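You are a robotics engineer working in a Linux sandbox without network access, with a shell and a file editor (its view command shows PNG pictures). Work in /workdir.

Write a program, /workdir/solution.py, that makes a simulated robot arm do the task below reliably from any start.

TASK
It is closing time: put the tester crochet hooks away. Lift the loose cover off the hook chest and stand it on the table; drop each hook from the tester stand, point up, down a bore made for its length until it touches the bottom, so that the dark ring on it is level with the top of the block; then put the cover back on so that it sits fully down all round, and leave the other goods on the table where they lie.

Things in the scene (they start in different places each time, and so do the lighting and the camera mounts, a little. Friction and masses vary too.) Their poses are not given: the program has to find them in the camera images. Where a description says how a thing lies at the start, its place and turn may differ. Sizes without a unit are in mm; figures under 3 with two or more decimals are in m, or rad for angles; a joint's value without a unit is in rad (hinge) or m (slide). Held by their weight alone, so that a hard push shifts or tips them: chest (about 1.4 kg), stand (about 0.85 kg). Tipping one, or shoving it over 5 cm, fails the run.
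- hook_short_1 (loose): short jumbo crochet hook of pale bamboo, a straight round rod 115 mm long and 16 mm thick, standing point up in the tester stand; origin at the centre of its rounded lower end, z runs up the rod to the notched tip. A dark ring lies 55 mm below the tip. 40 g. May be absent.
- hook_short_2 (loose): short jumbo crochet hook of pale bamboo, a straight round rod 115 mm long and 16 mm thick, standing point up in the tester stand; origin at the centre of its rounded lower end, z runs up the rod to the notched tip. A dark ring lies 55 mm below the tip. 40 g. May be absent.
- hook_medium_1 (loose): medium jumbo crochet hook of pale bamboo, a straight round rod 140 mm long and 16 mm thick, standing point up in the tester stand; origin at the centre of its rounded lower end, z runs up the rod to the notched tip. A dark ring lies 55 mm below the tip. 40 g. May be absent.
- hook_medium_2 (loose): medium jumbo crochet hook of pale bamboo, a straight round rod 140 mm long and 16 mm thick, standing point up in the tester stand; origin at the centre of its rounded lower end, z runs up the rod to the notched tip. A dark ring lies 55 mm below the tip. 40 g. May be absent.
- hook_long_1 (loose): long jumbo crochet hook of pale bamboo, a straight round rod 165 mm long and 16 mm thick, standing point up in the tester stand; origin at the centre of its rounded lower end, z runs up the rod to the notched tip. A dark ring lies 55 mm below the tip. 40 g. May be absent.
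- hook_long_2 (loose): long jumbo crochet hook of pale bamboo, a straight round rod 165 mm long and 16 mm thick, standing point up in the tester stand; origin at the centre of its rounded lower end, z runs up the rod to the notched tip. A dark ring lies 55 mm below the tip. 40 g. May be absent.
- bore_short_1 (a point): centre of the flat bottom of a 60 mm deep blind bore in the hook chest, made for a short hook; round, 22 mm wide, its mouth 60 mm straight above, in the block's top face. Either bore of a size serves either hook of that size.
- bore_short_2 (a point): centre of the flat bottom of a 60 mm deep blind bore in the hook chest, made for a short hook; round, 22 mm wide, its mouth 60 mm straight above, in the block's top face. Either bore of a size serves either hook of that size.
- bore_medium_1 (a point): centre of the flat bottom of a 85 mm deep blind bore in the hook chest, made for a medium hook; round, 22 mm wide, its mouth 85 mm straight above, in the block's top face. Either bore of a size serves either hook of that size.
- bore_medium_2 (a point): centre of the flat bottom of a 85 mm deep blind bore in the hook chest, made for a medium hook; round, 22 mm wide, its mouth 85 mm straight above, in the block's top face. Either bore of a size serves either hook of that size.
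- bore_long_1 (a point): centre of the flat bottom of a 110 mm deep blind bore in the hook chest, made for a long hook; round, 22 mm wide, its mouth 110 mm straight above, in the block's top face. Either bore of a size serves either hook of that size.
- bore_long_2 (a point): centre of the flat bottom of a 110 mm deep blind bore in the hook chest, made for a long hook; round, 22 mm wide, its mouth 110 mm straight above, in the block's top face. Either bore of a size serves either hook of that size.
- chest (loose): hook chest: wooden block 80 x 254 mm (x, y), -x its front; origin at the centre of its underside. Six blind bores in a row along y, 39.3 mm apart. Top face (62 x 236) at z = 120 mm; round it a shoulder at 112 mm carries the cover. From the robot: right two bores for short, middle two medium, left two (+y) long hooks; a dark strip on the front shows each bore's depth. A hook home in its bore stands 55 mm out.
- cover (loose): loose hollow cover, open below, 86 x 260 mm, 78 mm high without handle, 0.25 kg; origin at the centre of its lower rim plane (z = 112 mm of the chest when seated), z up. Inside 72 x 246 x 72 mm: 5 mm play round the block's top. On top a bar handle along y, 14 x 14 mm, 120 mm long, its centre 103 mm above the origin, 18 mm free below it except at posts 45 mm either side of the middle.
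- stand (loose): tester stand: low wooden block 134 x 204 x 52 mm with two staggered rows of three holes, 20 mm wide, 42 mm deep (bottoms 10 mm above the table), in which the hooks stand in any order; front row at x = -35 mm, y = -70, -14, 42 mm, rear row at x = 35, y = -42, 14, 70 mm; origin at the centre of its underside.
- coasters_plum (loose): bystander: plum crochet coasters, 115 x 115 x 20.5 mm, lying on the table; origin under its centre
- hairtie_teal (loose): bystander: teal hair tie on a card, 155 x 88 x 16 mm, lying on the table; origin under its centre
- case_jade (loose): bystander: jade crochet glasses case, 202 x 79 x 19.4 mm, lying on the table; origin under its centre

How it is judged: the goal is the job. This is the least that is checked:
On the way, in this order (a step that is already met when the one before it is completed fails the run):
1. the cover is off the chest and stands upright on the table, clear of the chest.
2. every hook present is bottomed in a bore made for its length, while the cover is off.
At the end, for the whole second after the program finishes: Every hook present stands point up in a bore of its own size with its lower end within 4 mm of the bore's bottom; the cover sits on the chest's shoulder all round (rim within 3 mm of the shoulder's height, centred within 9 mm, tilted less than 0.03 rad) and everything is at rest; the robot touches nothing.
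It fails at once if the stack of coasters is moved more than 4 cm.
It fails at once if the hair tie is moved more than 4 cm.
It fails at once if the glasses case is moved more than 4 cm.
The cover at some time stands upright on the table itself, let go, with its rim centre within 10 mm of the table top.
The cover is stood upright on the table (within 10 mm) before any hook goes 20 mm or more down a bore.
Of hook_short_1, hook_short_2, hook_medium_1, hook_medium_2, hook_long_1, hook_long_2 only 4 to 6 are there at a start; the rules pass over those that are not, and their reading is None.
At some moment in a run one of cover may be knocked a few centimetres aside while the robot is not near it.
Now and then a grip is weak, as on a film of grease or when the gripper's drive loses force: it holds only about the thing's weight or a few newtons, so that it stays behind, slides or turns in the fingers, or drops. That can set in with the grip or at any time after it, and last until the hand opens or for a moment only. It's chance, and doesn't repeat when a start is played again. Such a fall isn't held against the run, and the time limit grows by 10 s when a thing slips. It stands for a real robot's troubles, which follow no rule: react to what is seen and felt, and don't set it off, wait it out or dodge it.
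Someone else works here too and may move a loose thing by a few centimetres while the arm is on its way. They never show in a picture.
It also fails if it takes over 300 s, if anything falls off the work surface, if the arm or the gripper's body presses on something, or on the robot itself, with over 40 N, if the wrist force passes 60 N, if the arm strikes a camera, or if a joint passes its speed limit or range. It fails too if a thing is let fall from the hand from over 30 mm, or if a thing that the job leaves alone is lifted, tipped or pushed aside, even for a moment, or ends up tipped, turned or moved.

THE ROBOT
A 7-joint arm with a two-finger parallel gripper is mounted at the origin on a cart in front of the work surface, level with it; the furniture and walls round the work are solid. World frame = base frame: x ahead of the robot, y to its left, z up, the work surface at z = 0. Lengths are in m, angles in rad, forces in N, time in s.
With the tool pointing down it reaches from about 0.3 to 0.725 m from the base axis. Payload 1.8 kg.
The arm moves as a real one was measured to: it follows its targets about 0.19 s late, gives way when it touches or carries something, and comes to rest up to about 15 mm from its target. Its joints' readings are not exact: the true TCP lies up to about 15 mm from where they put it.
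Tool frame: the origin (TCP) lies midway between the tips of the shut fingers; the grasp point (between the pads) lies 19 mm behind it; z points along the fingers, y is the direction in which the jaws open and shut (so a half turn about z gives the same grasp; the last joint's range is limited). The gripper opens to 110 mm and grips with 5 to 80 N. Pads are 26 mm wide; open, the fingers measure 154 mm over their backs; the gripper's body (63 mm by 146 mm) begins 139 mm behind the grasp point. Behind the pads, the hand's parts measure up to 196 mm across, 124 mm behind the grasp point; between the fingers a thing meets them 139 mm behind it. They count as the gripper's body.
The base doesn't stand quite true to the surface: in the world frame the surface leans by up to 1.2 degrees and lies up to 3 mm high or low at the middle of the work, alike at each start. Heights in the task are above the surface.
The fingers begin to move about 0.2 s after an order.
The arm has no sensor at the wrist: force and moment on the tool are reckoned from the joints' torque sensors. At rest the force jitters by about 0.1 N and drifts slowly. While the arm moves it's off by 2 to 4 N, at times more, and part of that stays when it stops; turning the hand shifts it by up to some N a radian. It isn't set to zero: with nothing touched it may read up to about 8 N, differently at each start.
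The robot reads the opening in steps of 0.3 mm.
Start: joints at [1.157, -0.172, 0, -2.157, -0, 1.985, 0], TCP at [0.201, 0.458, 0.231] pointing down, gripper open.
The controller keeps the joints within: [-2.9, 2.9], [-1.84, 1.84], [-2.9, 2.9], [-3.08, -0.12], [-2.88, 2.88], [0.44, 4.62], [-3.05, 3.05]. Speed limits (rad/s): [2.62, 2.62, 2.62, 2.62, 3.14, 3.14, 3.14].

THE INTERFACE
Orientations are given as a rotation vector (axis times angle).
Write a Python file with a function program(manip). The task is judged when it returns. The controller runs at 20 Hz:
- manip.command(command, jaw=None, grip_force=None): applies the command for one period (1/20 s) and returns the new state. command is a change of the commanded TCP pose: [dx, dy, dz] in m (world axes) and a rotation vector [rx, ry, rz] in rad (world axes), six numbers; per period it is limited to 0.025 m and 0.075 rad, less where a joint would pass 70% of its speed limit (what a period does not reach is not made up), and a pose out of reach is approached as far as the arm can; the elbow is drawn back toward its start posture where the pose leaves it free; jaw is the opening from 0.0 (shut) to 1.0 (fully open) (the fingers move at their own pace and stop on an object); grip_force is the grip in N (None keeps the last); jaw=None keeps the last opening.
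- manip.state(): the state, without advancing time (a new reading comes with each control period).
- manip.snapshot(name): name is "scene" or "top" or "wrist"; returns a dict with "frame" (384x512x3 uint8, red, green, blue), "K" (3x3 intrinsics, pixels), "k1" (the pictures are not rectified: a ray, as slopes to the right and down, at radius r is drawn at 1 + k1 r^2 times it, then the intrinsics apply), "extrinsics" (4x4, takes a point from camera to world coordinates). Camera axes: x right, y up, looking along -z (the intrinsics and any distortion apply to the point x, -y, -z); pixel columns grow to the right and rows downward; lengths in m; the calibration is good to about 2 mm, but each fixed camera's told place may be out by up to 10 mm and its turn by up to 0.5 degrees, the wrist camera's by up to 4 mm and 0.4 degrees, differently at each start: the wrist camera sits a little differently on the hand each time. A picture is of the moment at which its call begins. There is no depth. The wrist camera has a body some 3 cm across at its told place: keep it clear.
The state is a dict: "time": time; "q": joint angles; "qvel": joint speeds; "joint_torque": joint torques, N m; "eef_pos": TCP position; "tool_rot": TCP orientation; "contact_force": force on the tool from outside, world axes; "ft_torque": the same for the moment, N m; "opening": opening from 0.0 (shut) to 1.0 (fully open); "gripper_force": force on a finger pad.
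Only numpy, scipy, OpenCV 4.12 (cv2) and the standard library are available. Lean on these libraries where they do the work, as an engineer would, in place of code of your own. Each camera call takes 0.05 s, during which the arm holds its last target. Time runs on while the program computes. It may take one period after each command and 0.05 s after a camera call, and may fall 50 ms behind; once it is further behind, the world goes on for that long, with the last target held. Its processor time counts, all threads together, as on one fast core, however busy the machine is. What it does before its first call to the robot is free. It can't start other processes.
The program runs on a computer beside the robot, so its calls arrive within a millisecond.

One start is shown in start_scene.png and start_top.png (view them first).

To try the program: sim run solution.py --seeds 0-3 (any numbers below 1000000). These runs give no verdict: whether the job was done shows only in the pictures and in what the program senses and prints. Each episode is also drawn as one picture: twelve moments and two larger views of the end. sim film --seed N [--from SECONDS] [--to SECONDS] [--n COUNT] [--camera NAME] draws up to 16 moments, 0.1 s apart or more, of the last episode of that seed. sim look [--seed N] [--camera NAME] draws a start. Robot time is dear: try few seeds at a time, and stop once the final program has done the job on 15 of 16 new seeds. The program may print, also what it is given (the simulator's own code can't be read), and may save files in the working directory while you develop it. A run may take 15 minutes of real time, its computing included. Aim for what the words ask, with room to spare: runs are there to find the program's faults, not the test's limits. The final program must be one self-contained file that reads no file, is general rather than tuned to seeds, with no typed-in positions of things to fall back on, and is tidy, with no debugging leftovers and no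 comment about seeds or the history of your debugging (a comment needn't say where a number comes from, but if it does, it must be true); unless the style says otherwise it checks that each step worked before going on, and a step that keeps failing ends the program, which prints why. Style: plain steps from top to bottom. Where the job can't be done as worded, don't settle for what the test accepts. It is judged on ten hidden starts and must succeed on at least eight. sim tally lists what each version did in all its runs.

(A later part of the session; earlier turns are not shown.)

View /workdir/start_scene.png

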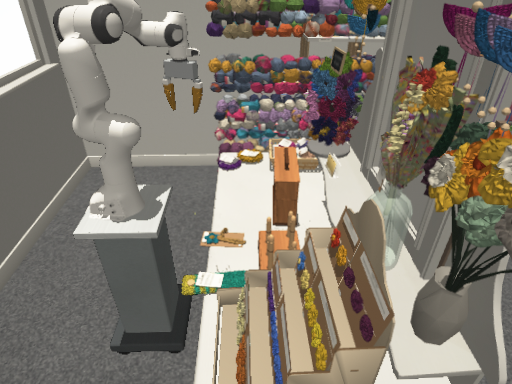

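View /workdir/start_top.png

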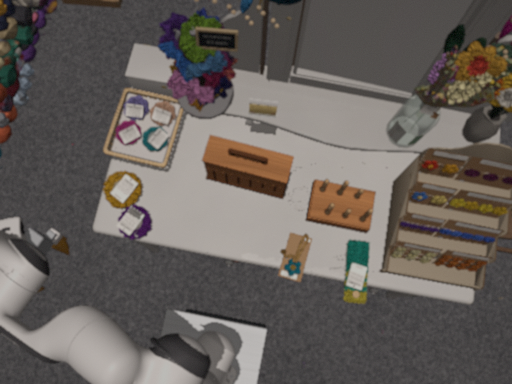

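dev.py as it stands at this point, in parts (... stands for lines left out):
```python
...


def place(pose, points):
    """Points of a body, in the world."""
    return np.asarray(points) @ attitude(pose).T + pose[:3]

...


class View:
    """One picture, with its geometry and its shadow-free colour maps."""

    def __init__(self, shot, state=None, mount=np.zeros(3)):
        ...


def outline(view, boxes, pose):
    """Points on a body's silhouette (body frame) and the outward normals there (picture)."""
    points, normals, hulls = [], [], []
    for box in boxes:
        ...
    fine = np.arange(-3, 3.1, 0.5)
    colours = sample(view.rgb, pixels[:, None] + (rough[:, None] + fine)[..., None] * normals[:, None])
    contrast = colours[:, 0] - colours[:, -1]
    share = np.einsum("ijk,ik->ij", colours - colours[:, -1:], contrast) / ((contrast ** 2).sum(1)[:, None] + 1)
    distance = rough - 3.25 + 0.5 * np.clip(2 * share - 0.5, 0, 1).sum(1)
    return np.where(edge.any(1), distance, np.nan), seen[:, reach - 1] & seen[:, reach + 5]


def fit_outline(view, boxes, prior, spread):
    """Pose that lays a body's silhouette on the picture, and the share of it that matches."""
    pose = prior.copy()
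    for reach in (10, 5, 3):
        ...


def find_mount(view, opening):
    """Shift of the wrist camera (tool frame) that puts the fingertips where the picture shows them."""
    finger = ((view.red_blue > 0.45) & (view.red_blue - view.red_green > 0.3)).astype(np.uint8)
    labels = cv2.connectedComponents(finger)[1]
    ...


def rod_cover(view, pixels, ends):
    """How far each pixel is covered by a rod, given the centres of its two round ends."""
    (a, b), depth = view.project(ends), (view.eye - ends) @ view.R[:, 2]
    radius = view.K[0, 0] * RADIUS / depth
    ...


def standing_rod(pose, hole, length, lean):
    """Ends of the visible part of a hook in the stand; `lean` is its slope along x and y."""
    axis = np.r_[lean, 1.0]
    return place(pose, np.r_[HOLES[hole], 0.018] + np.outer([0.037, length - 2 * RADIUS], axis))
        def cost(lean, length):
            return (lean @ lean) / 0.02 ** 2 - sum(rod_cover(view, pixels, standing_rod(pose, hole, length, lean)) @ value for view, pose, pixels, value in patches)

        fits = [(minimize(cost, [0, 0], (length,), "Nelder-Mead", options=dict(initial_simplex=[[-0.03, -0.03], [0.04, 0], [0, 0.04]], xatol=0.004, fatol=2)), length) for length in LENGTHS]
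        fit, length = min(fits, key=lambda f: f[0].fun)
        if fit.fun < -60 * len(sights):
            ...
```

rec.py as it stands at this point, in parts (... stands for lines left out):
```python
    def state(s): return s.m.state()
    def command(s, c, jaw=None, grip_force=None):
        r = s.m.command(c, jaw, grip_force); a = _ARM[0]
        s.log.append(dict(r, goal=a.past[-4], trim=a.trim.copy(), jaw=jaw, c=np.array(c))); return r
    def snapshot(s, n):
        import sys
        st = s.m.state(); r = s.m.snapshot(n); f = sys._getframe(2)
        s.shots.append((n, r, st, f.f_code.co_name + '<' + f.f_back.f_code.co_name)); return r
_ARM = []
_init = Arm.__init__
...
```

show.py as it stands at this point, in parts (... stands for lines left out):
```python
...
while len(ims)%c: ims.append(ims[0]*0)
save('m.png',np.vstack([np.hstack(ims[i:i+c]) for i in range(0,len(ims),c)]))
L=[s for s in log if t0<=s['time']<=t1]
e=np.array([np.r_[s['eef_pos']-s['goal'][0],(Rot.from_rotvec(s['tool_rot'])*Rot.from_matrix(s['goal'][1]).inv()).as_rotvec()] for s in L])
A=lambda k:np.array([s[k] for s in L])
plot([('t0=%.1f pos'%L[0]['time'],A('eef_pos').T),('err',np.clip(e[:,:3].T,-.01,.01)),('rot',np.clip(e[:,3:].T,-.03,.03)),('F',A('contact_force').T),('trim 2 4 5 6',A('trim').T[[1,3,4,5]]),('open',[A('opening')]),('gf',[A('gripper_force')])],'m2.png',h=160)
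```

```bash
cd /workdir; cat > solution.py <<'E'
"""Put the tester crochet hooks away in the hook chest.

Things are found by fitting their outlines to log colour ratios, which shadows do not change.
The top camera gives the rough layout; all fine work is done with the wrist camera.
A body's pose is (x, y, z, yaw, lean about x, lean about y); the hand's is (position, matrix).
"""
import cv2
import numpy as np
from scipy.optimize import least_squares, minimize
from scipy.spatial.transform import Rotation

cv2.setNumThreads(1)

# Outlines, as boxes (half x, half y, z from, z to); the last box carries the top face.
CHEST = [(0.043, 0.130, 0.0, 0.010), (0.040, 0.127, 0.0, 0.112), (0.031, 0.118, 0.112, 0.120)]
SHUT_CHEST = CHEST[:2] + [(0.043, 0.130, 0.112, 0.190)]
COVER = [(0.043, 0.130, 0.0, 0.078)]
STAND = [(0.067, 0.102, 0.0, 0.006), (0.066, 0.1015, 0.0, 0.043), (0.062, 0.097, 0.043, 0.052)]
SHOULDER, BLOCK_TOP, HOOK_TOPS = 0.112, 0.120, 0.175
BORE_Y = (np.arange(6) - 2.5) * 0.0393
HOLES = np.array([(-0.035, -0.070), (-0.035, -0.014), (-0.035, 0.042), (0.035, -0.042), (0.035, 0.014), (0.035, 0.070)])
HOLE_FLOOR = 0.010
LENGTHS = (0.115, 0.140, 0.165)
RADIUS, RING = 0.008, 0.055

# The hand: one finger's hull (tool frame, inner face at y = 0), and where it takes hold.
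JAW_SPAN = 0.110
FINGER = np.array([(x, y, z) for x in (-0.013, 0.013) for y, z in
                   [(0, 0), (0.004, 0), (0.022, -0.04), (0.04, -0.085), (0.044, -0.122), (0.045, -0.15), (0, -0.15)]])
PADS = np.array([0, 0, -0.019])
HOOK_BITE = 0.042  # fingertips below a hook's tip
HANDLE_BITE = 0.088  # fingertips above the cover's rim

# The arm: links as (a, d, sine of twist), and the lead (rad) each joint's target needs to move it.
PERIOD = 0.05
LINKS = [(0, 0.333, 0), (0, 0, -1), (0, 0.316, 1), (0.0825, 0, 1), (-0.0825, 0.384, -1), (0, 0, 1), (0.088, 0, 1)]
STICTION = np.array([0.002, 0.011, 0.002, 0.017, 0.013, 0.019, 0.008])

# How far a fit may stray from what was known, per pose component.
UNKNOWN = np.array([0.03, 0.03, 0.01, 0.2, 0.03, 0.03])
SLID = np.array([0.03, 0.03, 0.001, 0.2, 0.001, 0.001])
STILL = np.array([0.002, 0.002, 0.0005, 0.01, 0.0005, 0.0005])
TRIES = 4


class Stuck(Exception):
    """A step keeps failing."""


# ---------------------------------------------------------------- geometry

def rotation(vector):
    return cv2.Rodrigues(np.asarray(vector, float))[0]


def turn(yaw):
    return rotation([0, 0, yaw])


def unit(vector):
    return vector / np.linalg.norm(vector)


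def attitude(pose):
    return rotation([pose[4], pose[5], 0]) @ turn(pose[3])


def as_pose(position, matrix):
    lean = Rotation.align_vectors(matrix[:, 2], [0, 0, 1])[0]
    level = lean.as_matrix().T @ matrix
    return np.r_[position, np.arctan2(level[1, 0], level[0, 0]), lean.as_rotvec()[:2]]


def place(pose, points):
    """Points of a body, in the world."""
    return np.asarray(points) @ attitude(pose).T + pose[:3]


def local(pose, points):
    """Points of the world, in a body's frame."""
    return (points - pose[:3]) @ attitude(pose)


def raised(pose, height):
    return np.r_[place(pose, [0, 0, height]), pose[3:]]


def over(pose, point):
    """Hand pose at a point of a body: pointing down, jaws along its x, camera on its +y side."""
    return place(pose, point), attitude(pose) @ [[0, 1, 0], [1, 0, 0], [0, 0, -1]]


def difference(a, b):
    """Shift and rotation vector that take hand pose b to hand pose a."""
    return np.r_[a[0] - b[0], Rotation.from_matrix(a[1] @ b[1].T).as_rotvec()]


def shifted(hand, change):
    return hand[0] + change[:3], rotation(change[3:]) @ hand[1]


def corners(box):
    return np.array([(x * box[0], y * box[1], z) for x in (-1, 1) for y in (-1, 1) for z in box[2:]])


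# ---------------------------------------------------------------- pictures

def sample(image, pixels):
    pixels = pixels.astype(np.float32)
    return cv2.remap(image, pixels[..., 0], pixels[..., 1], cv2.INTER_LINEAR)


def fill_hull(image, pixels, value):
    cv2.fillConvexPoly(image, cv2.convexHull(pixels.round().astype(np.int32)), value)


class View:
    """One picture, with its geometry and its shadow-free colour maps."""

    def __init__(self, shot):
        self.K, self.k1 = np.asarray(shot["K"]), shot["k1"]
        self.R, self.eye = shot["extrinsics"][:3, :3], shot["extrinsics"][:3, 3]
        self.rgb = shot["frame"].astype(np.float32)
        log = np.log(cv2.GaussianBlur(self.rgb, (0, 0), 0.8) + 1)
        red_blue, red_green = log[..., 0] - log[..., 2], log[..., 0] - log[..., 1]
        white = (log[::4, ::4, 1] > np.log(130)) & (abs(red_blue[::4, ::4]) < 0.15)
        if white.any():
            red_blue -= np.median(red_blue[::4, ::4][white])
            red_green -= np.median(red_green[::4, ::4][white])
        self.red_blue, self.red_green = red_blue, red_green
        self.tint = red_blue + 2 * red_green
        self.brown = (red_green > 0.3 * red_blue) & (red_green < 0.8 * red_blue)
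        self.wood = (self.brown & (self.tint > 0.65)).astype(np.float32)
        self.clear = np.ones_like(self.wood)

    def project(self, points):
        seen = (points - self.eye) @ self.R
        slope = seen[..., :2] / seen[..., 2:] * [-1, 1]
        r2 = np.minimum((slope ** 2).sum(-1, keepdims=True), 2.0)
        return slope * (1 + self.k1 * r2) * self.K.diagonal()[:2] + self.K[:2, 2]

    def plan(self, image, x, y, z):
        """An image of this view, resampled onto a level grid."""
        return sample(image, self.project(np.dstack([x, y, np.full_like(x, z)])))


class WristView(View):
    """A wrist picture with the camera's pose corrected and the hand masked out."""

    def __init__(self, shot, state, hand, mount):
        super().__init__(shot)
        self.tcp, self.tool = hand
        self.gap = state["opening"] * JAW_SPAN
        skew = self.tool @ rotation(state["tool_rot"]).T
        self.R, self.eye = skew @ self.R, self.tcp + skew @ (self.eye - self.tcp) + self.tool @ mount
        fingers = [self.project(self.from_tool((FINGER + [0, self.gap / 2, 0]) * [1, side, 1])) for side in (-1, 1)]
        for hidden in fingers if self.gap > 0.025 else [np.vstack(fingers)]:
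            fill_hull(self.clear, hidden, 0)
        self.clear[355:] = 0
        self.clear = cv2.erode(self.clear, np.ones((3, 3)))

    def from_tool(self, points):
        return np.asarray(points) @ self.tool.T + self.tcp


def find_mount(view):
    """Shift of the wrist camera (tool frame) that puts the fingertips where the picture shows them."""
    amber = (view.red_blue > 0.45) & (view.red_blue - view.red_green > 0.3)
    labels = cv2.connectedComponents(amber.astype(np.uint8))[1]
    tips, seen = [], []
    for side in (-1, 1):
        y = side * (view.gap / 2 + 0.0008)
        u, v = view.project(view.from_tool([0.01, y + side * 0.012, -0.06])).astype(int)
        pixels = np.argwhere(labels[:275] == labels[v, u])[:, ::-1]
        for x, outward in ((0.0126, (-0.7 * side, -1)), (-0.0126, (-side, 0.25))):
            tips.append([x, y, 0])
            seen.append(pixels[np.argsort(pixels @ outward)[-2:]].mean(0))
    fit = least_squares(lambda d: np.r_[(view.project(view.from_tool(tips - d)) - seen).ravel(), d / 0.003], np.zeros(3))
    if abs(fit.fun[:8]).max() > 4:
        raise Stuck("the fingertips cannot be made out in the wrist picture")
    return fit.x


# ---------------------------------------------------------------- finding chest, cover and stand

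def outline(view, boxes, pose):
    """Points on a body's silhouette (body frame) and the outward normals there (picture)."""
    points, normals, hulls = [], [], []
    for box in boxes:
        vertices = corners(box)
        pixels = view.project(place(pose, vertices))
        order = cv2.convexHull(pixels.astype(np.float32), returnPoints=False).ravel()
        hulls.append(pixels[order].astype(np.float32))
        for i, j in zip(order, np.roll(order, -1)):
            along = pixels[j] - pixels[i]
            count = int(min(np.linalg.norm(along), 400) / 5)
            points += list(np.linspace(vertices[i], vertices[j], count + 2)[1:-1])
            normals += [unit(np.array([along[1], -along[0]]))] * count
    points, normals = np.array(points), np.array(normals)
    outside = view.project(place(pose, points)) + 0.7 * normals
    keep = [all(cv2.pointPolygonTest(hull, pixel, False) < 0 for hull in hulls) for pixel in outside.tolist()]
    return points[keep], normals[keep]


def find_edges(view, pixels, normals, reach):
    """Distance along each normal to the nearest edge of wood (nan if none), and which points are in sight."""
    steps = np.arange(-reach - 2, reach + 3)
    lines = pixels[:, None] + steps[:, None] * normals[:, None]
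    wood, clear = sample(view.wood, lines) > 0.5, sample(view.clear, lines) > 0.99
    edge = wood[:, :-3] & wood[:, 1:-2] & ~wood[:, 2:-1] & ~wood[:, 3:] & clear[:, :-3] & clear[:, 3:]
    middles = steps[1:-2] + 0.5
    rough = middles[np.where(edge, abs(middles), np.inf).argmin(1)]
    # The exact place is where the colour is half way between those on either side.
    across = rough[:, None] + np.arange(-3, 3.1, 0.5)
    colours = sample(view.rgb, pixels[:, None] + across[..., None] * normals[:, None])
    contrast = colours[:, 0] - colours[:, -1]
    share = np.einsum("ijk,ik->ij", colours - colours[:, -1:], contrast) / ((contrast ** 2).sum(1)[:, None] + 1)
    distance = rough - 3.25 + 0.5 * np.clip(2 * share - 0.5, 0, 1).sum(1)
    return np.where(edge.any(1), distance, np.nan), clear[:, reach - 1] & clear[:, reach + 5]


def fit_outline(view, boxes, prior, spread):
    """Pose that lays a body's silhouette on the picture, and the share of it that matches."""
    pose = prior
    for reach in (10, 5, 3):
        points, normals = outline(view, boxes, pose)
        pixels = view.project(place(pose, points))
        distance, in_sight = find_edges(view, pixels, normals, reach)
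        found = np.isfinite(distance)
        if found.sum() < 12:
            return prior, 0.0
        points, normals = points[found], normals[found]
        edges = pixels[found] + distance[found, None] * normals

        def misfit(p):
            return ((view.project(place(p, points)) - edges) * normals).sum(1)

        def residuals(p):
            error = misfit(p)
            return np.r_[error / (1 + (4 * error / reach) ** 2) ** 0.4, (p - prior) / spread]

        pose = least_squares(residuals, pose, x_scale=spread, method="lm", max_nfev=60).x
    return pose, (abs(misfit(pose)) < 1.2).sum() / max(in_sight.sum(), 25)


def search_outline(view, boxes, guess, reach, swing):
    """Rough pose of a body within `reach` and `swing` of a guess, by matching its silhouette."""
    cell, z = 0.004, guess[2] + boxes[-1][3]
    half, extra = 48, int(reach / cell)
    axis = np.arange(-half - extra, half + extra + 1) * cell
    plan = view.plan((2 * view.wood - 1) * view.clear, *np.meshgrid(guess[0] + axis, guess[1] + axis), z)
    found = []
    for yaw in guess[3] + np.arange(-swing, swing + 0.01, 0.05):
        shape = np.zeros((2 * half + 1,) * 2, np.uint8)
        for box in boxes:
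            rays = place(np.r_[guess[:3], yaw, guess[4:]], corners(box)) - view.eye
            fill_hull(shape, (view.eye + rays * (z - view.eye[2]) / rays[:, 2:] - guess[:3])[:, :2] / cell + half, 1)
        template = 2 * shape.astype(np.float32) - cv2.dilate(shape, np.ones((9, 9)))
        _, score, _, at = cv2.minMaxLoc(cv2.matchTemplate(plan, template, cv2.TM_CCORR))
        found.append((score, np.r_[guess[:2] + (np.array(at) - extra) * cell, guess[2], yaw, guess[4:]]))
    return max(found, key=lambda f: f[0])[1]


def best_fit(view, boxes, guess, spread=SLID, reach=0.064):
    """Pose and match of a body that is where it was, or has been moved some way."""
    near = fit_outline(view, boxes, guess, spread)
    far = fit_outline(view, boxes, search_outline(view, boxes, guess, reach, 0.4), spread)
    return far if far[1] > near[1] + 0.02 else near


class Body:
    """A wooden thing whose pose is kept up to date from wrist pictures."""

    def __init__(self, name, boxes, pose):
        self.name, self.boxes, self.pose = name, boxes, pose

    def find(self, arm, spread=SLID):
        """Look for it afresh; returns the picture."""
        for _ in range(TRIES):
            view = arm.look()
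            pose, match = best_fit(view, self.boxes, self.pose, spread)
            dbg(self.name, pose, round(match, 2))
            if match > 0.5:
                self.pose = pose
                return view
            arm.move(shifted(arm.goal, np.array([-0.01, 0, 0.02, 0, 0, 0])), within=0.003)
        raise Stuck(f"the {self.name} cannot be found")

    def refine(self, view):
        """Touch up its pose from a close picture; False if it is not where it was."""
        pose, match = fit_outline(view, self.boxes, self.pose, STILL)
        dbg(self.name, 'refine', pose - self.pose, round(match, 2))
        if match > 0.5:
            self.pose = pose
        return match > 0.5


def rough_layout(view):
    """Poses of the shut chest and of the stand: the two large wooden things in the top picture."""
    cell = 0.004
    x, y = np.meshgrid(np.arange(0.3, 0.8, cell), np.arange(-0.6, 0.6, cell))
    wood = view.plan(view.wood * (view.tint > 0.9), x, y, 0.1) > 0.5
    wood = cv2.morphologyEx(wood.astype(np.uint8), cv2.MORPH_CLOSE, np.ones((3, 3)))
    cores = cv2.distanceTransform(wood, cv2.DIST_L2, 5) > 0.032 / cell
    count, _, stats, centres = cv2.connectedComponentsWithStats(cores.astype(np.uint8))
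    if count < 3:
        raise Stuck("the top picture does not show both the chest and the stand")
    blobs = [np.r_[[x[0, 0], y[0, 0]] + centres[i] * cell, 0, 0, 0, 0]
             for i in 1 + np.argsort(-stats[1:, cv2.CC_STAT_AREA])[:2]]
    chests, stands = [[fit_outline(view, boxes, search_outline(view, boxes, blob, 0.06, 0.8), SLID) for blob in blobs]
                      for boxes in (SHUT_CHEST, STAND)]
    first = int(chests[1][1] + stands[0][1] > chests[0][1] + stands[1][1])
    return chests[first][0], stands[1 - first][0]


def free_spot(top, seen_from_top, chest, stand):
    """A pose for the cover on bare table, as clear as may be of everything and of the table's edge."""
    cell = 0.004
    x, y = np.meshgrid(np.arange(0.26, 0.82, cell), np.arange(-0.46, 0.44, cell))
    coloured = ((abs(top.red_blue) > 0.2) | (abs(top.red_green) > 0.14)).astype(np.float32)
    grey = top.plan(top.rgb[..., 1] * (1 - coloured), x, y, 0)
    _, labels, stats, _ = cv2.connectedComponentsWithStats((grey > 0.7 * np.percentile(grey, 90)).astype(np.uint8))
    bright = (labels > 0) & (stats[labels, cv2.CC_STAT_AREA] > 500)
    free = np.zeros(x.shape, np.uint8)
    fill_hull(free, np.argwhere(bright)[:, ::-1], 1)
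    # Chest and stand count with their footprints, not with what they hide.
    for boxes, pose in zip((SHUT_CHEST, STAND), seen_from_top):
        fill_hull(coloured, top.project(place(pose, np.vstack([corners(b) for b in boxes]) * [1.25, 1.08, 1.05])), 0)
    free[top.plan(coloured, x, y, 0.01) > 0.6] = 0
    for body, margin in ((chest, 1.0), (stand, 1.2)):
        fill_hull(free, (place(body.pose, corners(body.boxes[0]) * margin)[:, :2] - [x[0, 0], y[0, 0]]) / cell, 0)
    room = cv2.distanceTransform(np.pad(free, 1), cv2.DIST_L2, 5)[1:-1, 1:-1] * cell
    spots = []
    for yaw in np.arange(-0.3, 0.31, 0.05):
        footprint = np.zeros((75, 75), np.uint8)
        fill_hull(footprint, (corners(COVER[0]) @ turn(yaw).T)[:, :2] / cell + 37, 1)
        clearance = cv2.erode(room, footprint)
        merit = (np.minimum(clearance, 0.055) - 0.25 * np.maximum(np.hypot(x, y) - 0.63, 0)
                 - 0.04 * np.hypot(x - chest.pose[0], y - chest.pose[1]) - 0.01 * abs(yaw - chest.pose[3]))
        at = np.unravel_index(merit.argmax(), merit.shape)
        spots.append((merit[at], clearance[at], x[at], y[at], yaw))
    _, clearance, spot_x, spot_y, yaw = max(spots)
    dbg('spot', np.array(max(spots)))
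    if clearance < 0.02:
        raise Stuck("there is no room on the table for the cover")
    return on_table(chest.pose, spot_x, spot_y, yaw)


def on_table(standing, x, y, yaw):
    """A pose in the plane on which another body stands."""
    return np.array([x, y, standing[2] - local(standing, np.array([x, y, standing[2]]))[2], yaw, *standing[4:]])


# ---------------------------------------------------------------- finding hooks

def bamboo(view, body):
    """Per pixel: 1 for a hook's colour (paler than the body's wood), -1 for any other, 0 if hidden."""
    half_x, half_y, _, z = body.boxes[-1]
    x, y = np.meshgrid(np.linspace(-0.9, 0.9, 15) * half_x, np.linspace(-0.9, 0.9, 25) * half_y)
    face = view.project(place(body.pose, np.dstack([x, y, np.full_like(x, z)])))
    tints = sample(view.tint, face)[sample(view.clear * view.wood, face) > 0.99]
    ratio = view.tint / (np.percentile(tints, 60) if len(tints) > 10 else 1.45)
    pale = np.clip(np.minimum((0.83 - ratio) / 0.08, (ratio - 0.42) / 0.12), -1, 1)
    return np.where(view.brown, pale, -1) * view.clear


def patch(view, colour, points, margin):
    """The pixels round some points of the world, and their values."""
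    pixels = view.project(points)
    low, high = np.clip([pixels.min(0) - margin, pixels.max(0) + margin], 0, [511, 383]).astype(int)
    pixels = np.mgrid[low[0]:high[0] + 1, low[1]:high[1] + 1].reshape(2, -1).T
    return pixels, colour[pixels[:, 1], pixels[:, 0]]


def covered(view, pixels, ends):
    """How far each pixel is covered by a rod, given the centres of its two round ends."""
    a, b = view.project(ends)
    near, far = view.K[0, 0] * RADIUS / ((view.eye - ends) @ view.R[:, 2])
    share = np.clip((pixels - a) @ (b - a) / ((b - a) @ (b - a) + 1e-6), 0, 1)
    gap = np.hypot(*(pixels - a - share[:, None] * (b - a)).T)
    return np.clip(0.5 + (near + share * (far - near) - gap) / 2, 0, 1)


def best_slopes(cost, start):
    simplex = start + np.array([[-0.03, -0.03], [0.04, 0], [0, 0.04]])
    return minimize(cost, start, method="Nelder-Mead", options=dict(initial_simplex=simplex, xatol=0.003, fatol=2))


def in_stand(pose, hole, length, lean):
    """Ends of the visible part of a hook in the stand; `lean` is its slope along x and y."""
    return place(pose, np.r_[HOLES[hole], HOLE_FLOOR + RADIUS] + np.outer([0.037, length - 2 * RADIUS], np.r_[lean, 1]))


def fit_standing(sights, hole, lengths, hooks):
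    """Best (evidence, length, lean) for one hole; sights are (view, bamboo map, stand pose)."""
    patches = []
    for view, colour, pose in sights:
        pixels, value = patch(view, colour, in_stand(pose, hole, max(lengths), (0, 0)), 26)
        for other in hooks.keys() - {hole}:
            value = value * (1 - covered(view, pixels, in_stand(pose, other, *hooks[other])))
        patches.append((view, pose, pixels, value))
    fits = []
    for length in lengths:
        fit = best_slopes(lambda lean: lean @ lean / 0.015 ** 2 - sum(
            covered(view, pixels, in_stand(pose, hole, length, lean)) @ value
            for view, pose, pixels, value in patches), np.zeros(2))
        fits.append((-fit.fun / len(sights), length, fit.x))
    dbg('hole', hole, [(round(f[0]), f[2].round(3)) for f in fits])
    return max(fits, key=lambda f: f[0])


class Held:
    """A hook between the pads, in the tool frame: its direction, and how far its ring lies beyond them."""

    def __init__(self, length):
        self.length, self.slopes, self.ring = length, np.zeros(2), RING - HOOK_BITE - PADS[2]

    @property
    def axis(self):
        return unit(np.r_[self.slopes, 1])

    @property
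    def foot(self):
        return PADS + self.axis * (self.ring + self.length - RING)

    def find_ring(self, view):
        """Measure where the ring is; returns how far it has slid, or None if it is not to be seen."""
        front = unit(np.cross([0, 1, 0], self.axis))
        angles = np.linspace(-0.8, 0.8, 9)
        arc = RADIUS * (np.outer(np.cos(angles), front) + np.outer(np.sin(angles), np.cross(self.axis, front)))
        along = np.arange(0, 0.08, 0.0005)
        pixels = view.project(view.from_tool(PADS + along[:, None, None] * self.axis + arc))
        light = np.log(sample(view.rgb, pixels).sum(2) + 1).mean(1)
        dip = np.minimum(light[:-24], light[24:]) - light[12:-12]
        dbg('ring', np.array([along[12 + dip.argmax()] - self.ring, dip.max()]))
        if dip.max() < 0.12:
            return None
        before, self.ring = self.ring, along[12 + dip.argmax()]
        return self.ring - before

    def find_foot(self, view, colour):
        """Measure its direction from the part below the ring; False if that is not to be seen."""
        def ends(slopes):
            return view.from_tool(PADS + np.outer([self.ring, self.ring + self.length - RING - RADIUS], unit(np.r_[slopes, 1])))

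        def cost(slopes):
            return -covered(view, pixels, ends(slopes)) @ value

        pixels, value = patch(view, colour, ends(self.slopes), 30)
        fit = best_slopes(cost, min((self.slopes + (step, 0) for step in (-0.1, 0, 0.1)), key=cost))
        self.slopes = fit.x
        share = -fit.fun / (covered(view, pixels, ends(fit.x)) @ abs(value) + 20)
        dbg('foot', fit.x, round(share, 2))
        return share > 0.25

    def hand_for(self, pose, point):
        """Hand pose that holds the hook upright with its lower end at a point of a body."""
        position, tool = over(pose, point)
        tool = tool @ Rotation.align_vectors([0, 0, 1], self.axis)[0].as_matrix()
        return position - tool @ self.foot, tool


# ---------------------------------------------------------------- the arm

def jacobian(q, point):
    frame, columns = np.eye(4), []
    for (a, d, sa), angle in zip(LINKS, q):
        ca, c, s = 1 - abs(sa), np.cos(angle), np.sin(angle)
        frame = frame @ [[c, -s, 0, a], [s * ca, c * ca, -sa, -d * sa], [s * sa, c * sa, ca, d * ca], [0, 0, 0, 1]]
        columns.append(np.r_[frame[:3, 3], frame[:3, 2]])
    origins, axes = np.hsplit(np.array(columns), 2)
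    return np.c_[np.cross(axes, point - origins), axes].T


def within_reach(hand):
    """The pose, drawn toward the base as far as it takes to keep the elbow bent."""
    position, tool = hand
    wrist = position - 0.3483 * tool[:, 2] - [0, 0, LINKS[0][1]]
    excess = np.hypot(*wrist[:2]) - 0.088 - np.sqrt(0.703 ** 2 - wrist[2] ** 2)
    return position - max(excess, 0) * unit(wrist * [1, 1, 0]), tool


class Arm:
    """Moves the hand to within a millimetre or two of its goal, in spite of joint friction and sag."""

    def __init__(self, manip):
        self.manip, self.state = manip, manip.state()
        self.mount, self.skew = np.zeros(3), np.zeros(3)
        self.jaw, self.grip = 1.0, 25.0
        self.side, self.trim = np.zeros(7), np.zeros(7)
        self.sent = self.hand
        self.goals = [self.hand] * 6

    @property
    def hand(self):
        """The hand's pose, with the twist that the joint readings hide put back."""
        position = self.state["eef_pos"]
        return position, rotation(turn(np.arctan2(position[1], position[0])) @ self.skew) @ rotation(self.state["tool_rot"])

    @property
    def goal(self):
        return self.goals[-1]

    @property
    def gap(self):
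        return self.state["opening"] * JAW_SPAN

    @property
    def holding(self):
        return self.jaw == 0 and 0.009 < self.gap < 0.020

    def step(self, goal):
        """One period: command the goal plus the lead that takes the joints through their friction."""
        J = jacobian(self.state["q"], self.state["eef_pos"])
        inverse = J.T @ np.linalg.inv(J @ J.T + 1e-4 * np.eye(6))
        speed_error = difference(self.goals[1], self.goals[0]) / PERIOD - J @ self.state["qvel"]
        error = inverse @ (difference(self.goals[1], self.hand) + 0.07 * speed_error)
        travel = inverse @ difference(goal, self.goal)
        self.side = np.clip(self.side + travel / 0.002 + 28 * error, -1, 1)
        self.trim = np.clip(self.trim + 0.1 * np.clip(error, -0.007, 0.007) / (1 + (travel / 0.008) ** 2), -0.04, 0.04)
        lead = STICTION * self.side + self.trim + 0.6 * np.clip(error, -0.02, 0.02)
        as_read = goal[0], rotation(self.state["tool_rot"]) @ self.hand[1].T @ goal[1]
        change = difference(shifted(as_read, J @ lead), self.sent)
        change /= max(1, np.linalg.norm(change[:3]) / 0.024, np.linalg.norm(change[3:]) / 0.07)
        self.state = self.manip.command(change, self.jaw, self.grip)
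        self.sent, self.goals = shifted(self.sent, change), self.goals[1:] + [goal]

    def wait(self, seconds):
        for _ in range(round(seconds / PERIOD)):
            self.step(self.goal)

    def move(self, target, speed=0.33, within=None):
        start = self.goal
        change = difference(target, start)
        length, angle = np.linalg.norm(change[:3]), np.linalg.norm(change[3:])
        seconds = max(1.5 * length / speed, 1.5 * angle / 0.9, np.sqrt(5 * length), 0.2)
        for share in np.linspace(0, 1, int(seconds / PERIOD) + 2)[1:]:
            self.step(within_reach(shifted(start, share ** 2 * (3 - 2 * share) * change)))
        if within:
            self.settle(within)

    def settle(self, within):
        self.wait(0.25)
        for _ in range(25):
            error = difference(self.goal, self.hand)
            resting = abs(self.state["qvel"][[1, 3, 4, 5]]).max() < 0.02
            if resting and max(np.linalg.norm(error[:3]), 0.2 * np.linalg.norm(error[3:])) < within:
                break
            self.step(self.goal)

    def rise_to(self, z, speed=0.25):
        if z > self.goal[0][2]:
            self.move((np.r_[self.goal[0][:2], z], self.goal[1]), speed)

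    def lower(self, down, distance, speed, limit=3.5):
        """Go along `down`, yielding sideways, until something pushes back; True if it did."""
        forces, trims = [self.state["contact_force"]] * 8, [self.trim] * 6
        resting = forces[0]
        for count in range(int(distance / speed / PERIOD) + 6):
            if count == 8:
                resting = np.median(forces[-6:], axis=0)
            push = np.mean(forces[-3:], axis=0) - resting
            aside = push - (push @ down) * down
            aside *= max(0, 1 - 2.5 / (np.linalg.norm(aside) + 1e-9)) * 0.003 * PERIOD
            advance = np.clip(distance - count * speed * PERIOD, 0, speed * PERIOD)
            self.step((self.goal[0] + advance * down + aside, self.goal[1]))
            forces.append(self.state["contact_force"])
            trims.append(self.trim)
            if -(np.mean(forces[-2:], axis=0) - resting) @ down > limit:
                dbg('touch', forces[-1] - resting, difference(self.goals[1], self.hand)[:3])
                self.goals, self.trim = [self.hand] * 6, trims[-6]
                self.wait(0.15)
                return True
        return False

    def close(self, force):
        self.jaw, self.grip = 0.0, force
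        self.wait(0.75)
        return self.holding

    def open(self, gap):
        self.jaw = gap / JAW_SPAN
        self.wait(0.6)

    def look(self):
        self.state = self.manip.state()
        return WristView(self.manip.snapshot("wrist"), self.state, self.hand, self.mount)


# ---------------------------------------------------------------- the steps

def true_up_hand(arm, chest):
    """Find the hand's hidden twist: the one that makes the shut chest stand still as the hand moves."""
    for _ in range(TRIES):
        views, poses = [], []
        for point in ([0, 0.02, 0.37], [-0.05, -0.06, 0.29], [0, -0.02, 0.245]):
            arm.move(over(chest.pose, point), within=0.003)
            views.append(chest.find(arm, UNKNOWN))
            poses.append(chest.pose)
        tcps = np.array([view.tcp for view in views])
        lids = np.array([place(pose, [0, 0, 0.19]) for pose in poses])

        def scatter(twist):
            corrected = lids + np.cross(twist, lids - tcps)
            return np.r_[((corrected - corrected.mean(0)) / [0.0005, 0.0005, 0.001]).ravel(), twist / 0.02]

        fit = least_squares(scatter, np.zeros(3))
        dbg('twist', fit.x, fit.fun)
        if abs(fit.fun).max() < 5:
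            arm.skew = arm.skew + turn(-np.arctan2(tcps[-1, 1], tcps[-1, 0])) @ fit.x
            arm.goals = [shifted(goal, np.r_[0, 0, 0, fit.x]) for goal in arm.goals]
            pose = np.r_[lids[-1] + np.cross(fit.x, lids[-1] - tcps[-1]), np.mean(poses, axis=0)[3:] + fit.x[[2, 0, 1]]]
            chest.pose = raised(pose, -0.19)
            return
    raise Stuck("the pictures of the chest do not agree with each other")


def carried(arm, grasp):
    """Pose of the cover, given its (position, matrix) in the tool frame."""
    return as_pose(arm.hand[0] + arm.hand[1] @ grasp[0], arm.hand[1] @ grasp[1])


def hand_for_cover(grasp, pose):
    tool = attitude(pose) @ grasp[1].T
    return pose[:3] - tool @ grasp[0], tool


def check_cover_grasp(arm, grasp):
    """The cover's pose in the hand as a picture shows it now, or None if it is not there."""
    view = arm.look()
    pose, match = fit_outline(view, COVER, carried(arm, grasp), np.array([0.003, 0.003, 0.003, 0.02, 0.02, 0.01]))
    dbg('grasp', pose - carried(arm, grasp), round(match, 2), round(arm.gap, 4))
    if arm.holding and match > 0.5:
        return view.tool.T @ (pose[:3] - view.tcp), view.tool.T @ attitude(pose)
    return None


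def lift_cover(arm, cover, height):
    """Take the cover by its handle and lift its rim to a height; returns its pose in the hand, or None."""
    arm.jaw = 0.5
    arm.move(over(cover.pose, [0, 0, HANDLE_BITE + 0.05]), within=0.003)
    cover.find(arm)
    arm.move(over(cover.pose, [0, 0, HANDLE_BITE + 0.05]))
    arm.move(over(cover.pose, [0, 0, HANDLE_BITE]), 0.12, within=0.002)
    if not cover.refine(arm.look()):
        return None
    arm.move(over(cover.pose, [0, 0, HANDLE_BITE]), within=0.0015)
    tcp, tool = arm.hand
    grasp = tool.T @ (cover.pose[:3] - tcp) * [1, 0, 1], tool.T @ attitude(cover.pose)
    if not arm.close(45):
        return None
    arm.move(hand_for_cover(grasp, raised(cover.pose, 0.015)), 0.08, within=0.004)
    grasp = check_cover_grasp(arm, grasp)
    if grasp is None:
        arm.move((tcp, tool), 0.08, within=0.004)
        return None
    arm.move(hand_for_cover(grasp, raised(cover.pose, height - cover.pose[2])), 0.2)
    return grasp


def set_cover_down(arm, grasp, pose):
    """Lower the carried cover to a pose; True if it came to rest there."""
    arm.move(hand_for_cover(grasp, raised(pose, 0.02)), 0.15, within=0.002)
    grasp = check_cover_grasp(arm, grasp)
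    if grasp is None:
        return False
    arm.move(hand_for_cover(grasp, raised(pose, 0.016)), within=0.0015)
    arm.lower(-attitude(pose)[:, 2], 0.028, 0.02, limit=5)
    dbg('cover down', local(pose, carried(arm, grasp)[:3]))
    return True


def let_go_of_cover(arm, cover, chest):
    """Open, back off, and see where the cover stands: on the table or on the chest."""
    arm.open(0.055)
    tcp = arm.hand[0]
    arm.rise_to(max(tcp[2] + 0.05, 0.24))
    arm.jaw = 1.0
    arm.move(shifted(arm.goal, np.r_[-0.03 * arm.goal[1][:, 0], 0, 0, 0]), within=0.003)
    view = arm.look()
    heading = np.arctan2(arm.hand[1][1, 1], arm.hand[1][0, 1])
    on_chest = np.r_[raised(chest.pose, SHOULDER)[:3], heading, chest.pose[4:]]
    fits = [best_fit(view, COVER, guess, np.array([0.03, 0.03, 0.005, 0.2, 0.02, 0.02]))
            for guess in (on_table(chest.pose, tcp[0], tcp[1], heading), on_chest)
            if np.hypot(*(guess - np.r_[tcp, 0, 0, 0])[:2]) < 0.08]
    cover.pose, match = max(fits, key=lambda f: f[1])
    dbg('let go', cover.pose, round(match, 2), local(chest.pose, cover.pose[:3]))
    if match < 0.5:
        raise Stuck("the cover is not standing upright where it was let go")


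def stand_cover_on_table(arm, cover, chest, spot):
    for _ in range(TRIES):
        grasp = lift_cover(arm, cover, chest.pose[2] + BLOCK_TOP + 0.025)
        if grasp is not None:
            arm.move(hand_for_cover(grasp, raised(spot, BLOCK_TOP + 0.025)))
            set_cover_down(arm, grasp, spot)
        let_go_of_cover(arm, cover, chest)
        offset = local(chest.pose, cover.pose[:3])
        if abs(offset[2]) < 0.012 and (abs(offset[0]) > 0.095 or abs(offset[1]) > 0.27):
            return
    raise Stuck("the cover could not be stood on the table")


def survey_stand(arm, stand):
    """{hole: (length, lean)} for the hooks in the stand, from two sides."""
    arm.jaw = 1.0
    arm.rise_to(0.23)
    sights = []
    for point in ([0, 0.03, 0.23], [-0.09, -0.05, 0.25]):
        arm.move(over(stand.pose, point), within=0.003)
        view = stand.find(arm, SLID * [1, 1, 5, 1, 2, 2])
        sights.append((view, bamboo(view, stand), stand.pose))
    hooks = {}
    for hole in list(range(6)) * 2:
        evidence, length, lean = fit_standing(sights, hole, LENGTHS, hooks)
        hooks.pop(hole, None)
        if evidence > 40:
            hooks[hole] = length, lean
    dbg(hooks)
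    return hooks


def take_hook(arm, stand, hooks, hole):
    """Draw a hook out of the stand; returns how it is held, or None."""
    length = hooks[hole][0]

    def grasp(view):
        evidence, _, lean = fit_standing([(view, bamboo(view, stand), stand.pose)], hole, [length], hooks)
        pads = np.r_[HOLES[hole], 0] + np.r_[lean * (length - HOOK_BITE + 0.011), HOLE_FLOOR + length - HOOK_BITE]
        return pads if evidence > 20 else None

    arm.jaw = 0.65
    arm.move(over(stand.pose, [*HOLES[hole], HOOK_TOPS + 0.03]), within=0.003)
    point = grasp(stand.find(arm))
    if point is None:
        return None
    arm.jaw = 0.38
    arm.move(over(stand.pose, [*point[:2], HOOK_TOPS + 0.02]))
    arm.move(over(stand.pose, point), 0.15, within=0.002)
    view = arm.look()
    point = grasp(view) if stand.refine(view) else None
    if point is None:
        return None
    arm.move(over(stand.pose, point), within=0.001)
    held = Held(length)
    slid = held.find_ring(arm.look()) if arm.close(25) else None
    if slid is None or abs(slid) > 0.014:
        return None
    arm.move(over(stand.pose, point + [0, 0, 0.025]), 0.08, within=0.005)
    slid = held.find_ring(arm.look())
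    if slid is None or abs(slid) > 0.006 or not arm.holding:
        arm.move(over(stand.pose, point + [0, 0, 0.008]), 0.08, within=0.005)
        return None
    arm.move(over(stand.pose, point + [0, 0, 0.055]), 0.12)
    arm.move(held.hand_for(stand.pose, [*HOLES[hole], HOOK_TOPS + 0.02]), 0.25)
    return held


def line_up(arm, chest, held, bore):
    """Bring the hook's lower end to just above a bore, by what the wrist camera sees of both."""
    arm.move(held.hand_for(chest.pose, [0, BORE_Y[0] - 0.01, HOOK_TOPS + 0.02]), within=0.003)
    view = chest.find(arm)
    if not arm.holding or held.find_ring(view) is None:
        return False
    arm.move(held.hand_for(chest.pose, [0, BORE_Y[bore], HOOK_TOPS + 0.02]))
    arm.move(held.hand_for(chest.pose, [0, BORE_Y[bore], BLOCK_TOP + 0.016]), 0.15, within=0.0015)
    for _ in range(TRIES):
        view = arm.look()
        if not (arm.holding and chest.refine(view) and held.find_ring(view) is not None
                and held.find_foot(view, bamboo(view, chest))):
            return False
        miss = local(chest.pose, view.from_tool(held.foot)) - [0, BORE_Y[bore], BLOCK_TOP]
        tilt = (attitude(chest.pose).T @ view.tool @ held.axis)[:2]
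        dbg('miss', miss, tilt)
        if np.hypot(*miss[:2]) < 0.0013 and np.hypot(*tilt) < 0.015:
            return True
        arm.move(held.hand_for(chest.pose, [0, BORE_Y[bore], BLOCK_TOP + 0.012]), within=0.001)
    return np.hypot(*miss[:2]) < 0.003


def sink_hook(arm, chest, held):
    """Lower the lined-up hook until it touches the bottom of the bore; True if it got there."""
    def to_go():
        return local(chest.pose, arm.hand[0] + arm.hand[1] @ held.foot)[2] - (HOOK_TOPS - held.length)

    down = -attitude(chest.pose)[:, 2]
    depth = held.length - RING
    if arm.lower(down, to_go() - depth + 0.02, 0.03, limit=4):
        return False
    slid = held.find_ring(arm.look())
    if not arm.holding:
        return True
    if slid is None or slid < -0.008:
        return False
    arm.lower(down, to_go() - 0.012, 0.06, limit=6)
    for limit in (3.5, 7):
        touched = arm.lower(down, to_go() + 0.008, 0.02, limit)
        dbg('sunk', touched, round(to_go(), 4))
        if to_go() < 0.007:
            return True
    return False


def is_home(view, chest, bore):
    """Whether a hook stands in a bore."""
    ends = place(chest.pose, [[0, BORE_Y[bore], BLOCK_TOP + 0.005], [0, BORE_Y[bore], HOOK_TOPS - RADIUS]])
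    pixels, value = patch(view, bamboo(view, chest), ends, 16)
    inside = covered(view, pixels, ends)
    dbg('home', bore, round(inside @ value / inside.sum(), 2))
    return inside @ value > 0.1 * inside.sum()


def put_hook_away(arm, chest, held, bore):
    """Stand the held hook in a bore; True if it is seen to be there afterwards."""
    for _ in range(TRIES):
        if line_up(arm, chest, held, bore) and sink_hook(arm, chest, held):
            arm.open(0.04)
            arm.jaw = 0.5
            arm.move(over(chest.pose, [0, BORE_Y[bore], HOOK_TOPS + 0.04]), 0.2, within=0.004)
            view = arm.look()
            chest.refine(view)
            return is_home(view, chest, bore)
        if not arm.holding:
            return False
        arm.rise_to(held.hand_for(chest.pose, [0, BORE_Y[bore], HOOK_TOPS + 0.02])[0][2], 0.12)
    raise Stuck("a hook will not go down its bore")


def put_cover_back(arm, cover, chest):
    clear = HOOK_TOPS + 0.018
    for _ in range(TRIES):
        arm.jaw = 1.0
        arm.move(over(cover.pose, [0, -0.04, max(0.25 - cover.pose[2], 0.14)]), within=0.003)
        cover.find(arm)
        grasp = lift_cover(arm, cover, chest.pose[2] + clear)
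        if grasp is not None:
            beside = np.copysign(0.14, local(chest.pose, arm.hand[0])[0])
            arm.move(hand_for_cover(grasp, np.r_[place(chest.pose, [beside, -0.04, clear]), chest.pose[3:]]), within=0.003)
            chest.find(arm)
            arm.move(hand_for_cover(grasp, raised(chest.pose, clear)), 0.2, within=0.004)
            set_cover_down(arm, grasp, raised(chest.pose, SHOULDER))
        let_go_of_cover(arm, cover, chest)
        offset = local(chest.pose, cover.pose[:3]) - [0, 0, SHOULDER]
        dbg('seat', offset, cover.pose[3:] - chest.pose[3:])
        if abs(offset[:2]).max() < 0.007 and abs(offset[2]) < 0.003:
            return
    raise Stuck("the cover will not sit down on the chest")


def close_up(manip):
    arm = Arm(manip)
    arm.mount = find_mount(arm.look())
    top = View(manip.snapshot("top"))
    layout = rough_layout(top)
    chest, stand = Body("chest", SHUT_CHEST, layout[0]), Body("stand", STAND, layout[1])
    arm.rise_to(0.3)
    true_up_hand(arm, chest)
    chest.boxes = CHEST
    stand.pose = on_table(chest.pose, *stand.pose[[0, 1, 3]])
    cover = Body("cover", COVER, raised(chest.pose, SHOULDER))

    stand_cover_on_table(arm, cover, chest, free_spot(top, layout, chest, stand))

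    hooks = survey_stand(arm, stand)
    filled, failures = set(), 0
    while hooks:
        hole = max(hooks, key=lambda h: (hooks[h][0], HOLES[h, 1]))
        first = 2 * LENGTHS.index(hooks[hole][0])
        bore = min({first, first + 1} - filled)
        held = take_hook(arm, stand, hooks, hole)
        if held is not None and put_hook_away(arm, chest, held, bore):
            filled.add(bore)
            del hooks[hole]
            continue
        failures += 1
        if failures > TRIES or held is not None:
            raise Stuck("hook lost")
        arm.open(0.04)
        arm.rise_to(0.23)
        hooks = survey_stand(arm, stand)

    put_cover_back(arm, cover, chest)
    arm.wait(0.5)
    print(f"done: {len(filled)} hooks are in the chest and its cover is on")


def program(manip):
    try:
        close_up(manip)
    except Stuck as reason:
        print("stopped:", reason)
E
sed -i 's/a.past\[-4\]/a.goals[-4]/; s/trim=a.trim.copy()/trim=a.trim.copy(), skew=a.skew, hand=a.hand/; s/s.shots.append((n, r, st,/st = dict(st, hand=_ARM[0].hand); s.shots.append((n, r, st,/' rec.py
sed -i "s/Rot.from_rotvec(s\['tool_rot'\])\*Rot/Rot.from_matrix(s['prev'][1])*Rot/; s/^L=\[/for a,b in zip(log,log[1:]+log[-1:]): a['prev']=b['hand']\nL=[/" show.py
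cat > go.sh <<'E'
cat solution.py rec.py > dev.py; sim run dev.py --seeds $1 > out.txt; cat out.txt >> all.txt
E
sh go.sh 1; cat out.txt
```

```text
seed 1: ran (81.0 s, 1.8 s of it while the program computed)
  peaks (forces smoothed over 0.04 s; joint_speed as a share of its limit): {'wrist_N': 12.68, 'joint_speed': 0.32}; upsets: ['cover knocked at 42.6 s']
  printed:
    4.1 chest [ 0.5779  0.0261  0.0074  0.1698 -0.0122 -0.001 ] 0.78
    5.4 chest [ 0.5789  0.0237  0.0016  0.1696 -0.0297  0.0003] 0.81
    7.3 chest [ 0.5788  0.0259  0.0029  0.171  -0.0334 -0.004 ] 0.85
    7.3 twist [0.032  0.0056 0.0146] [ 0.1069  0.6794  1.468  -0.088  -0.9994 -0.7696 -0.0188  0.32   -0.6983  1.6019  0.2777  0.73  ]
    7.3 spot [0.0414 0.048  0.432  0.04   0.1   ]
    8.5 cover [0.5774 0.0345 0.1152 0.1863 0.0068 0.0039] 0.83
    10.2 cover refine [-0.0002  0.0003 -0.0002  0.0023 -0.     -0.    ] 0.9
    12.3 grasp [ 0.0001  0.0002 -0.0004  0.0008 -0.0019  0.0007] 0.99 0.0114
    15.6 grasp [ 0.0001  0.     -0.0002  0.0003  0.0014 -0.0005] 1.0 0.0114
    17.4 touch [-2.1011  0.0684 10.4224] [ 0.0004  0.0002 -0.0001]
    17.6 cover down [ 0.0006 -0.0001 -0.0028]
    20.0 let go [0.433  0.0394 0.0029 0.092  0.0084 0.0013] 1.0 [-0.1405  0.0304 -0.0012]
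    21.6 stand [ 0.6061 -0.2517  0.0055  0.4665  0.0066  0.0038] 0.9
    22.9 stand [ 0.6043 -0.2524  0.0094  0.4661  0.0065  0.0037] 0.85
    22.9 hole 0 [(281, array([-0.012,  0.021])), (198, array([-0.02 ,  0.066])), (63, array([-0.023,  0.088]))]
    22.9 hole 1 [(267, array([-0.012,  0.023])), (186, array([-0.011,  0.04 ])), (78, array([-0.005,  0.046]))]
    22.9 hole 2 [(266, array([-0.012,  0.007])), (353, array([-0.014,  0.01 ])), (427, array([-0.014,  0.015]))]
    22.9 hole 3 [(335, array([-0.   , -0.004])), (438, array([-0.003,  0.001])), (525, array([-0.013,  0.016]))]
    22.9 hole 4 [(329, array([0.001, 0.003])), (406, array([-0.017,  0.013])), (300, array([-0.036,  0.021]))]
    22.9 hole 5 [(275, array([0.006, 0.01 ])), (327, array([-0.013,  0.014])), (185, array([-0.026,  0.019]))]
    22.9 hole 0 [(281, array([-0.012,  0.021])), (198, array([-0.02 ,  0.066])), (63, array([-0.023,  0.088]))]
    22.9 hole 1 [(267, array([-0.012,  0.023])), (186, array([-0.011,  0.04 ])), (78, array([-0.005,  0.046]))]
    22.9 hole 2 [(266, array([-0.012,  0.007])), (353, array([-0.014,  0.01 ])), (427, array([-0.014,  0.015]))]
    22.9 hole 3 [(335, array([-0.   , -0.004])), (438, array([-0.003,  0.001])), (525, array([-0.013,  0.016]))]
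    22.9 hole 4 [(329, array([0.001, 0.003])), (406, array([-0.017,  0.013])), (300, array([-0.036,  0.021]))]
    22.9 hole 5 [(275, array([0.006, 0.01 ])), (327, array([-0.013,  0.014])), (185, array([-0.026,  0.019]))]
    22.9 {0: (0.115, array([-0.0119,  0.0206])), 1: (0.115, array([-0.0123,  0.0232])), 2: (0.165, array([-0.0136,  0.015 ])), 3: (0.165, array([-0.0133,  0.0162])), 4: (0.14, array([-0.0174,  0.0127])), 5: (0.14, array([-0.0129,  0.0139]))}
    24.8 stand [ 0.6063 -0.2514  0.0086  0.4649  0.0064  0.0037] 0.92
    24.8 hole 2 [(509, array([-0.017,  0.017]))]
    26.7 stand refine [-0.0002  0.0006 -0.0007  0.0055 -0.      0.    ] 0.87
    26.7 hole 2 [(925, array([-0.015,  0.03 ]))]
    28.6 ring [-0.007   0.5057]
    29.9 ring [0.0005 0.5243]
    32.4 chest [0.578  0.0336 0.004  0.1818 0.0069 0.004 ] 0.94
    32.4 ring [0.     0.4832]
    35.1 chest refine [-0.0005  0.0033 -0.      0.0015  0.     -0.    ] 0.96
    35.1 ring [0.     0.5295]
    35.1 foot [-0.0037 -0.0009] 0.82
    35.1 miss [ 0.0007 -0.0049  0.0169] [ 0.0041 -0.005 ]
    36.3 chest refine [-0.     -0.      0.      0.0014  0.      0.    ] 0.96
    36.3 ring [0.0005 0.5401]
    36.3 foot [0.0049 0.0025] 0.84
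    36.3 miss [-0.0002  0.0013  0.012 ] [0.0028 0.0088]
    37.1 chest refine [ 0.      0.0001  0.     -0.0003  0.      0.    ] 0.93
    37.1 ring [-0.001   0.5145]
    37.1 foot [0.0026 0.0008] 0.83
    37.1 miss [-0.0004  0.0001  0.0138] [ 0.0005 -0.0003]
    38.6 ring [0.0005 0.5179]
    40.9 touch [-0.3854  0.0221  5.3128] [-0.0004 -0.0001 -0.0049]
    41.0 sunk True 0.0081
    41.7 touch [-1.9822  0.0146  8.4114] [-0.0009 -0.0001 -0.0088]
    41.8 sunk True 0.0081
    45.6 chest [0.5811 0.0342 0.0045 0.1556 0.0069 0.004 ] 0.94
    45.6 ring [0.     0.4673]
    47.6 chest refine [-0.0004  0.0033 -0.      0.0021 -0.     -0.    ] 0.93
    47.6 ring [0.     0.5433]
    47.6 foot [-0.0013 -0.0034] 0.8
    47.6 miss [ 0.0006 -0.0039  0.0155] [-0.0022 -0.0037]
    48.2 chest refine [ 0.0001  0.0001  0.      0.0009 -0.     -0.    ] 0.91
    48.2 ring [0.     0.5176]
    48.2 foot [ 0.0097 -0.0027] 0.84
    48.2 miss [0.0007 0.0019 0.0121] [0.0017 0.0104]
    48.9 chest refine [ 0.0001 -0.     -0.      0.0003 -0.     -0.    ] 0.91
    48.9 ring [-0.0005  0.5091]
    48.9 foot [ 0.0064 -0.0037] 0.84
    48.9 miss [ 0.0006 -0.0002  0.0127] [ 0.0013 -0.0027]
    50.3 ring [0.     0.5215]
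    52.4 touch [-1.4815 -0.3538 10.2079] [ 0.0003 -0.0001 -0.0013]
    52.5 sunk True 0.0082
    53.2 touch [-1.172   0.1802  8.0249] [-0.001  -0.0001 -0.0088]
    53.3 sunk True 0.0082
    57.0 chest [0.584  0.0345 0.0049 0.1335 0.0069 0.004 ] 0.9
    57.0 ring [0.     0.5148]
    59.5 chest refine [-0.0004  0.0035  0.      0.0013 -0.     -0.    ] 0.98
    59.5 ring [0.     0.5061]
    59.5 foot [ 0.004 -0.003] 0.8
    59.5 miss [ 0.0005 -0.0042  0.0158] [ 0.0023 -0.0023]
    60.4 chest refine [ 0.      0.0001  0.      0.0001 -0.     -0.    ] 0.89
    60.4 ring [0.     0.5075]
    60.4 foot [ 0.0037 -0.0032] 0.82
    60.4 miss [-0.0004 -0.0008  0.0114] [ 0.0003 -0.0023]
    61.8 ring [0.     0.5173]
    64.0 touch [-1.3446  0.5763  3.467 ] [-0.0005 -0.0002 -0.0032]
    64.2 sunk True 0.0077
    64.8 touch [-1.5794  0.2121  8.2365] [-0.0006 -0.0001 -0.0087]
    65.0 sunk True 0.0077
    68.6 chest [0.5874 0.0352 0.0053 0.1066 0.0069 0.004 ] 0.87
    68.6 ring [0.     0.5017]
    71.0 chest refine [-0.0004  0.0032  0.      0.0016 -0.     -0.    ] 0.96
    71.0 ring [0.     0.5041]
    71.0 foot [-0.0046 -0.0038] 0.79
    71.0 miss [ 0.0001 -0.0048  0.0155] [ 0.0005 -0.0083]
    71.9 chest refine [-0.0002  0.0001  0.0001  0.0002  0.     -0.    ] 0.98
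    71.9 ring [0.0005 0.4953]
    71.9 foot [ 0.0047 -0.0018] 0.84
    71.9 miss [0.0005 0.0012 0.0107] [0.0032 0.0088]
    72.6 chest refine [ 0.0001  0.      0.     -0.0006  0.      0.    ] 0.91
    72.6 ring [-0.0005  0.5381]
    72.6 foot [ 0.0054 -0.0032] 0.83
    72.6 miss [0.0002 0.0005 0.0134] [0.0018 0.0021]
    74.0 ring [0.     0.5361]
    76.2 touch [-2.0736 -0.5881  9.4491] [ 0.0003  0.     -0.001 ]
    76.3 sunk True 0.0071
    77.0 touch [-1.0335 -0.2434  8.0451] [-0.0011 -0.0001 -0.0088]
    77.1 sunk True 0.0072
    stopped: a hook will not go down its bore
    saved d/run_217733984.pkl
seed 1 drawn, picture: /workdir/pics/film_17_1.png
1 run
```

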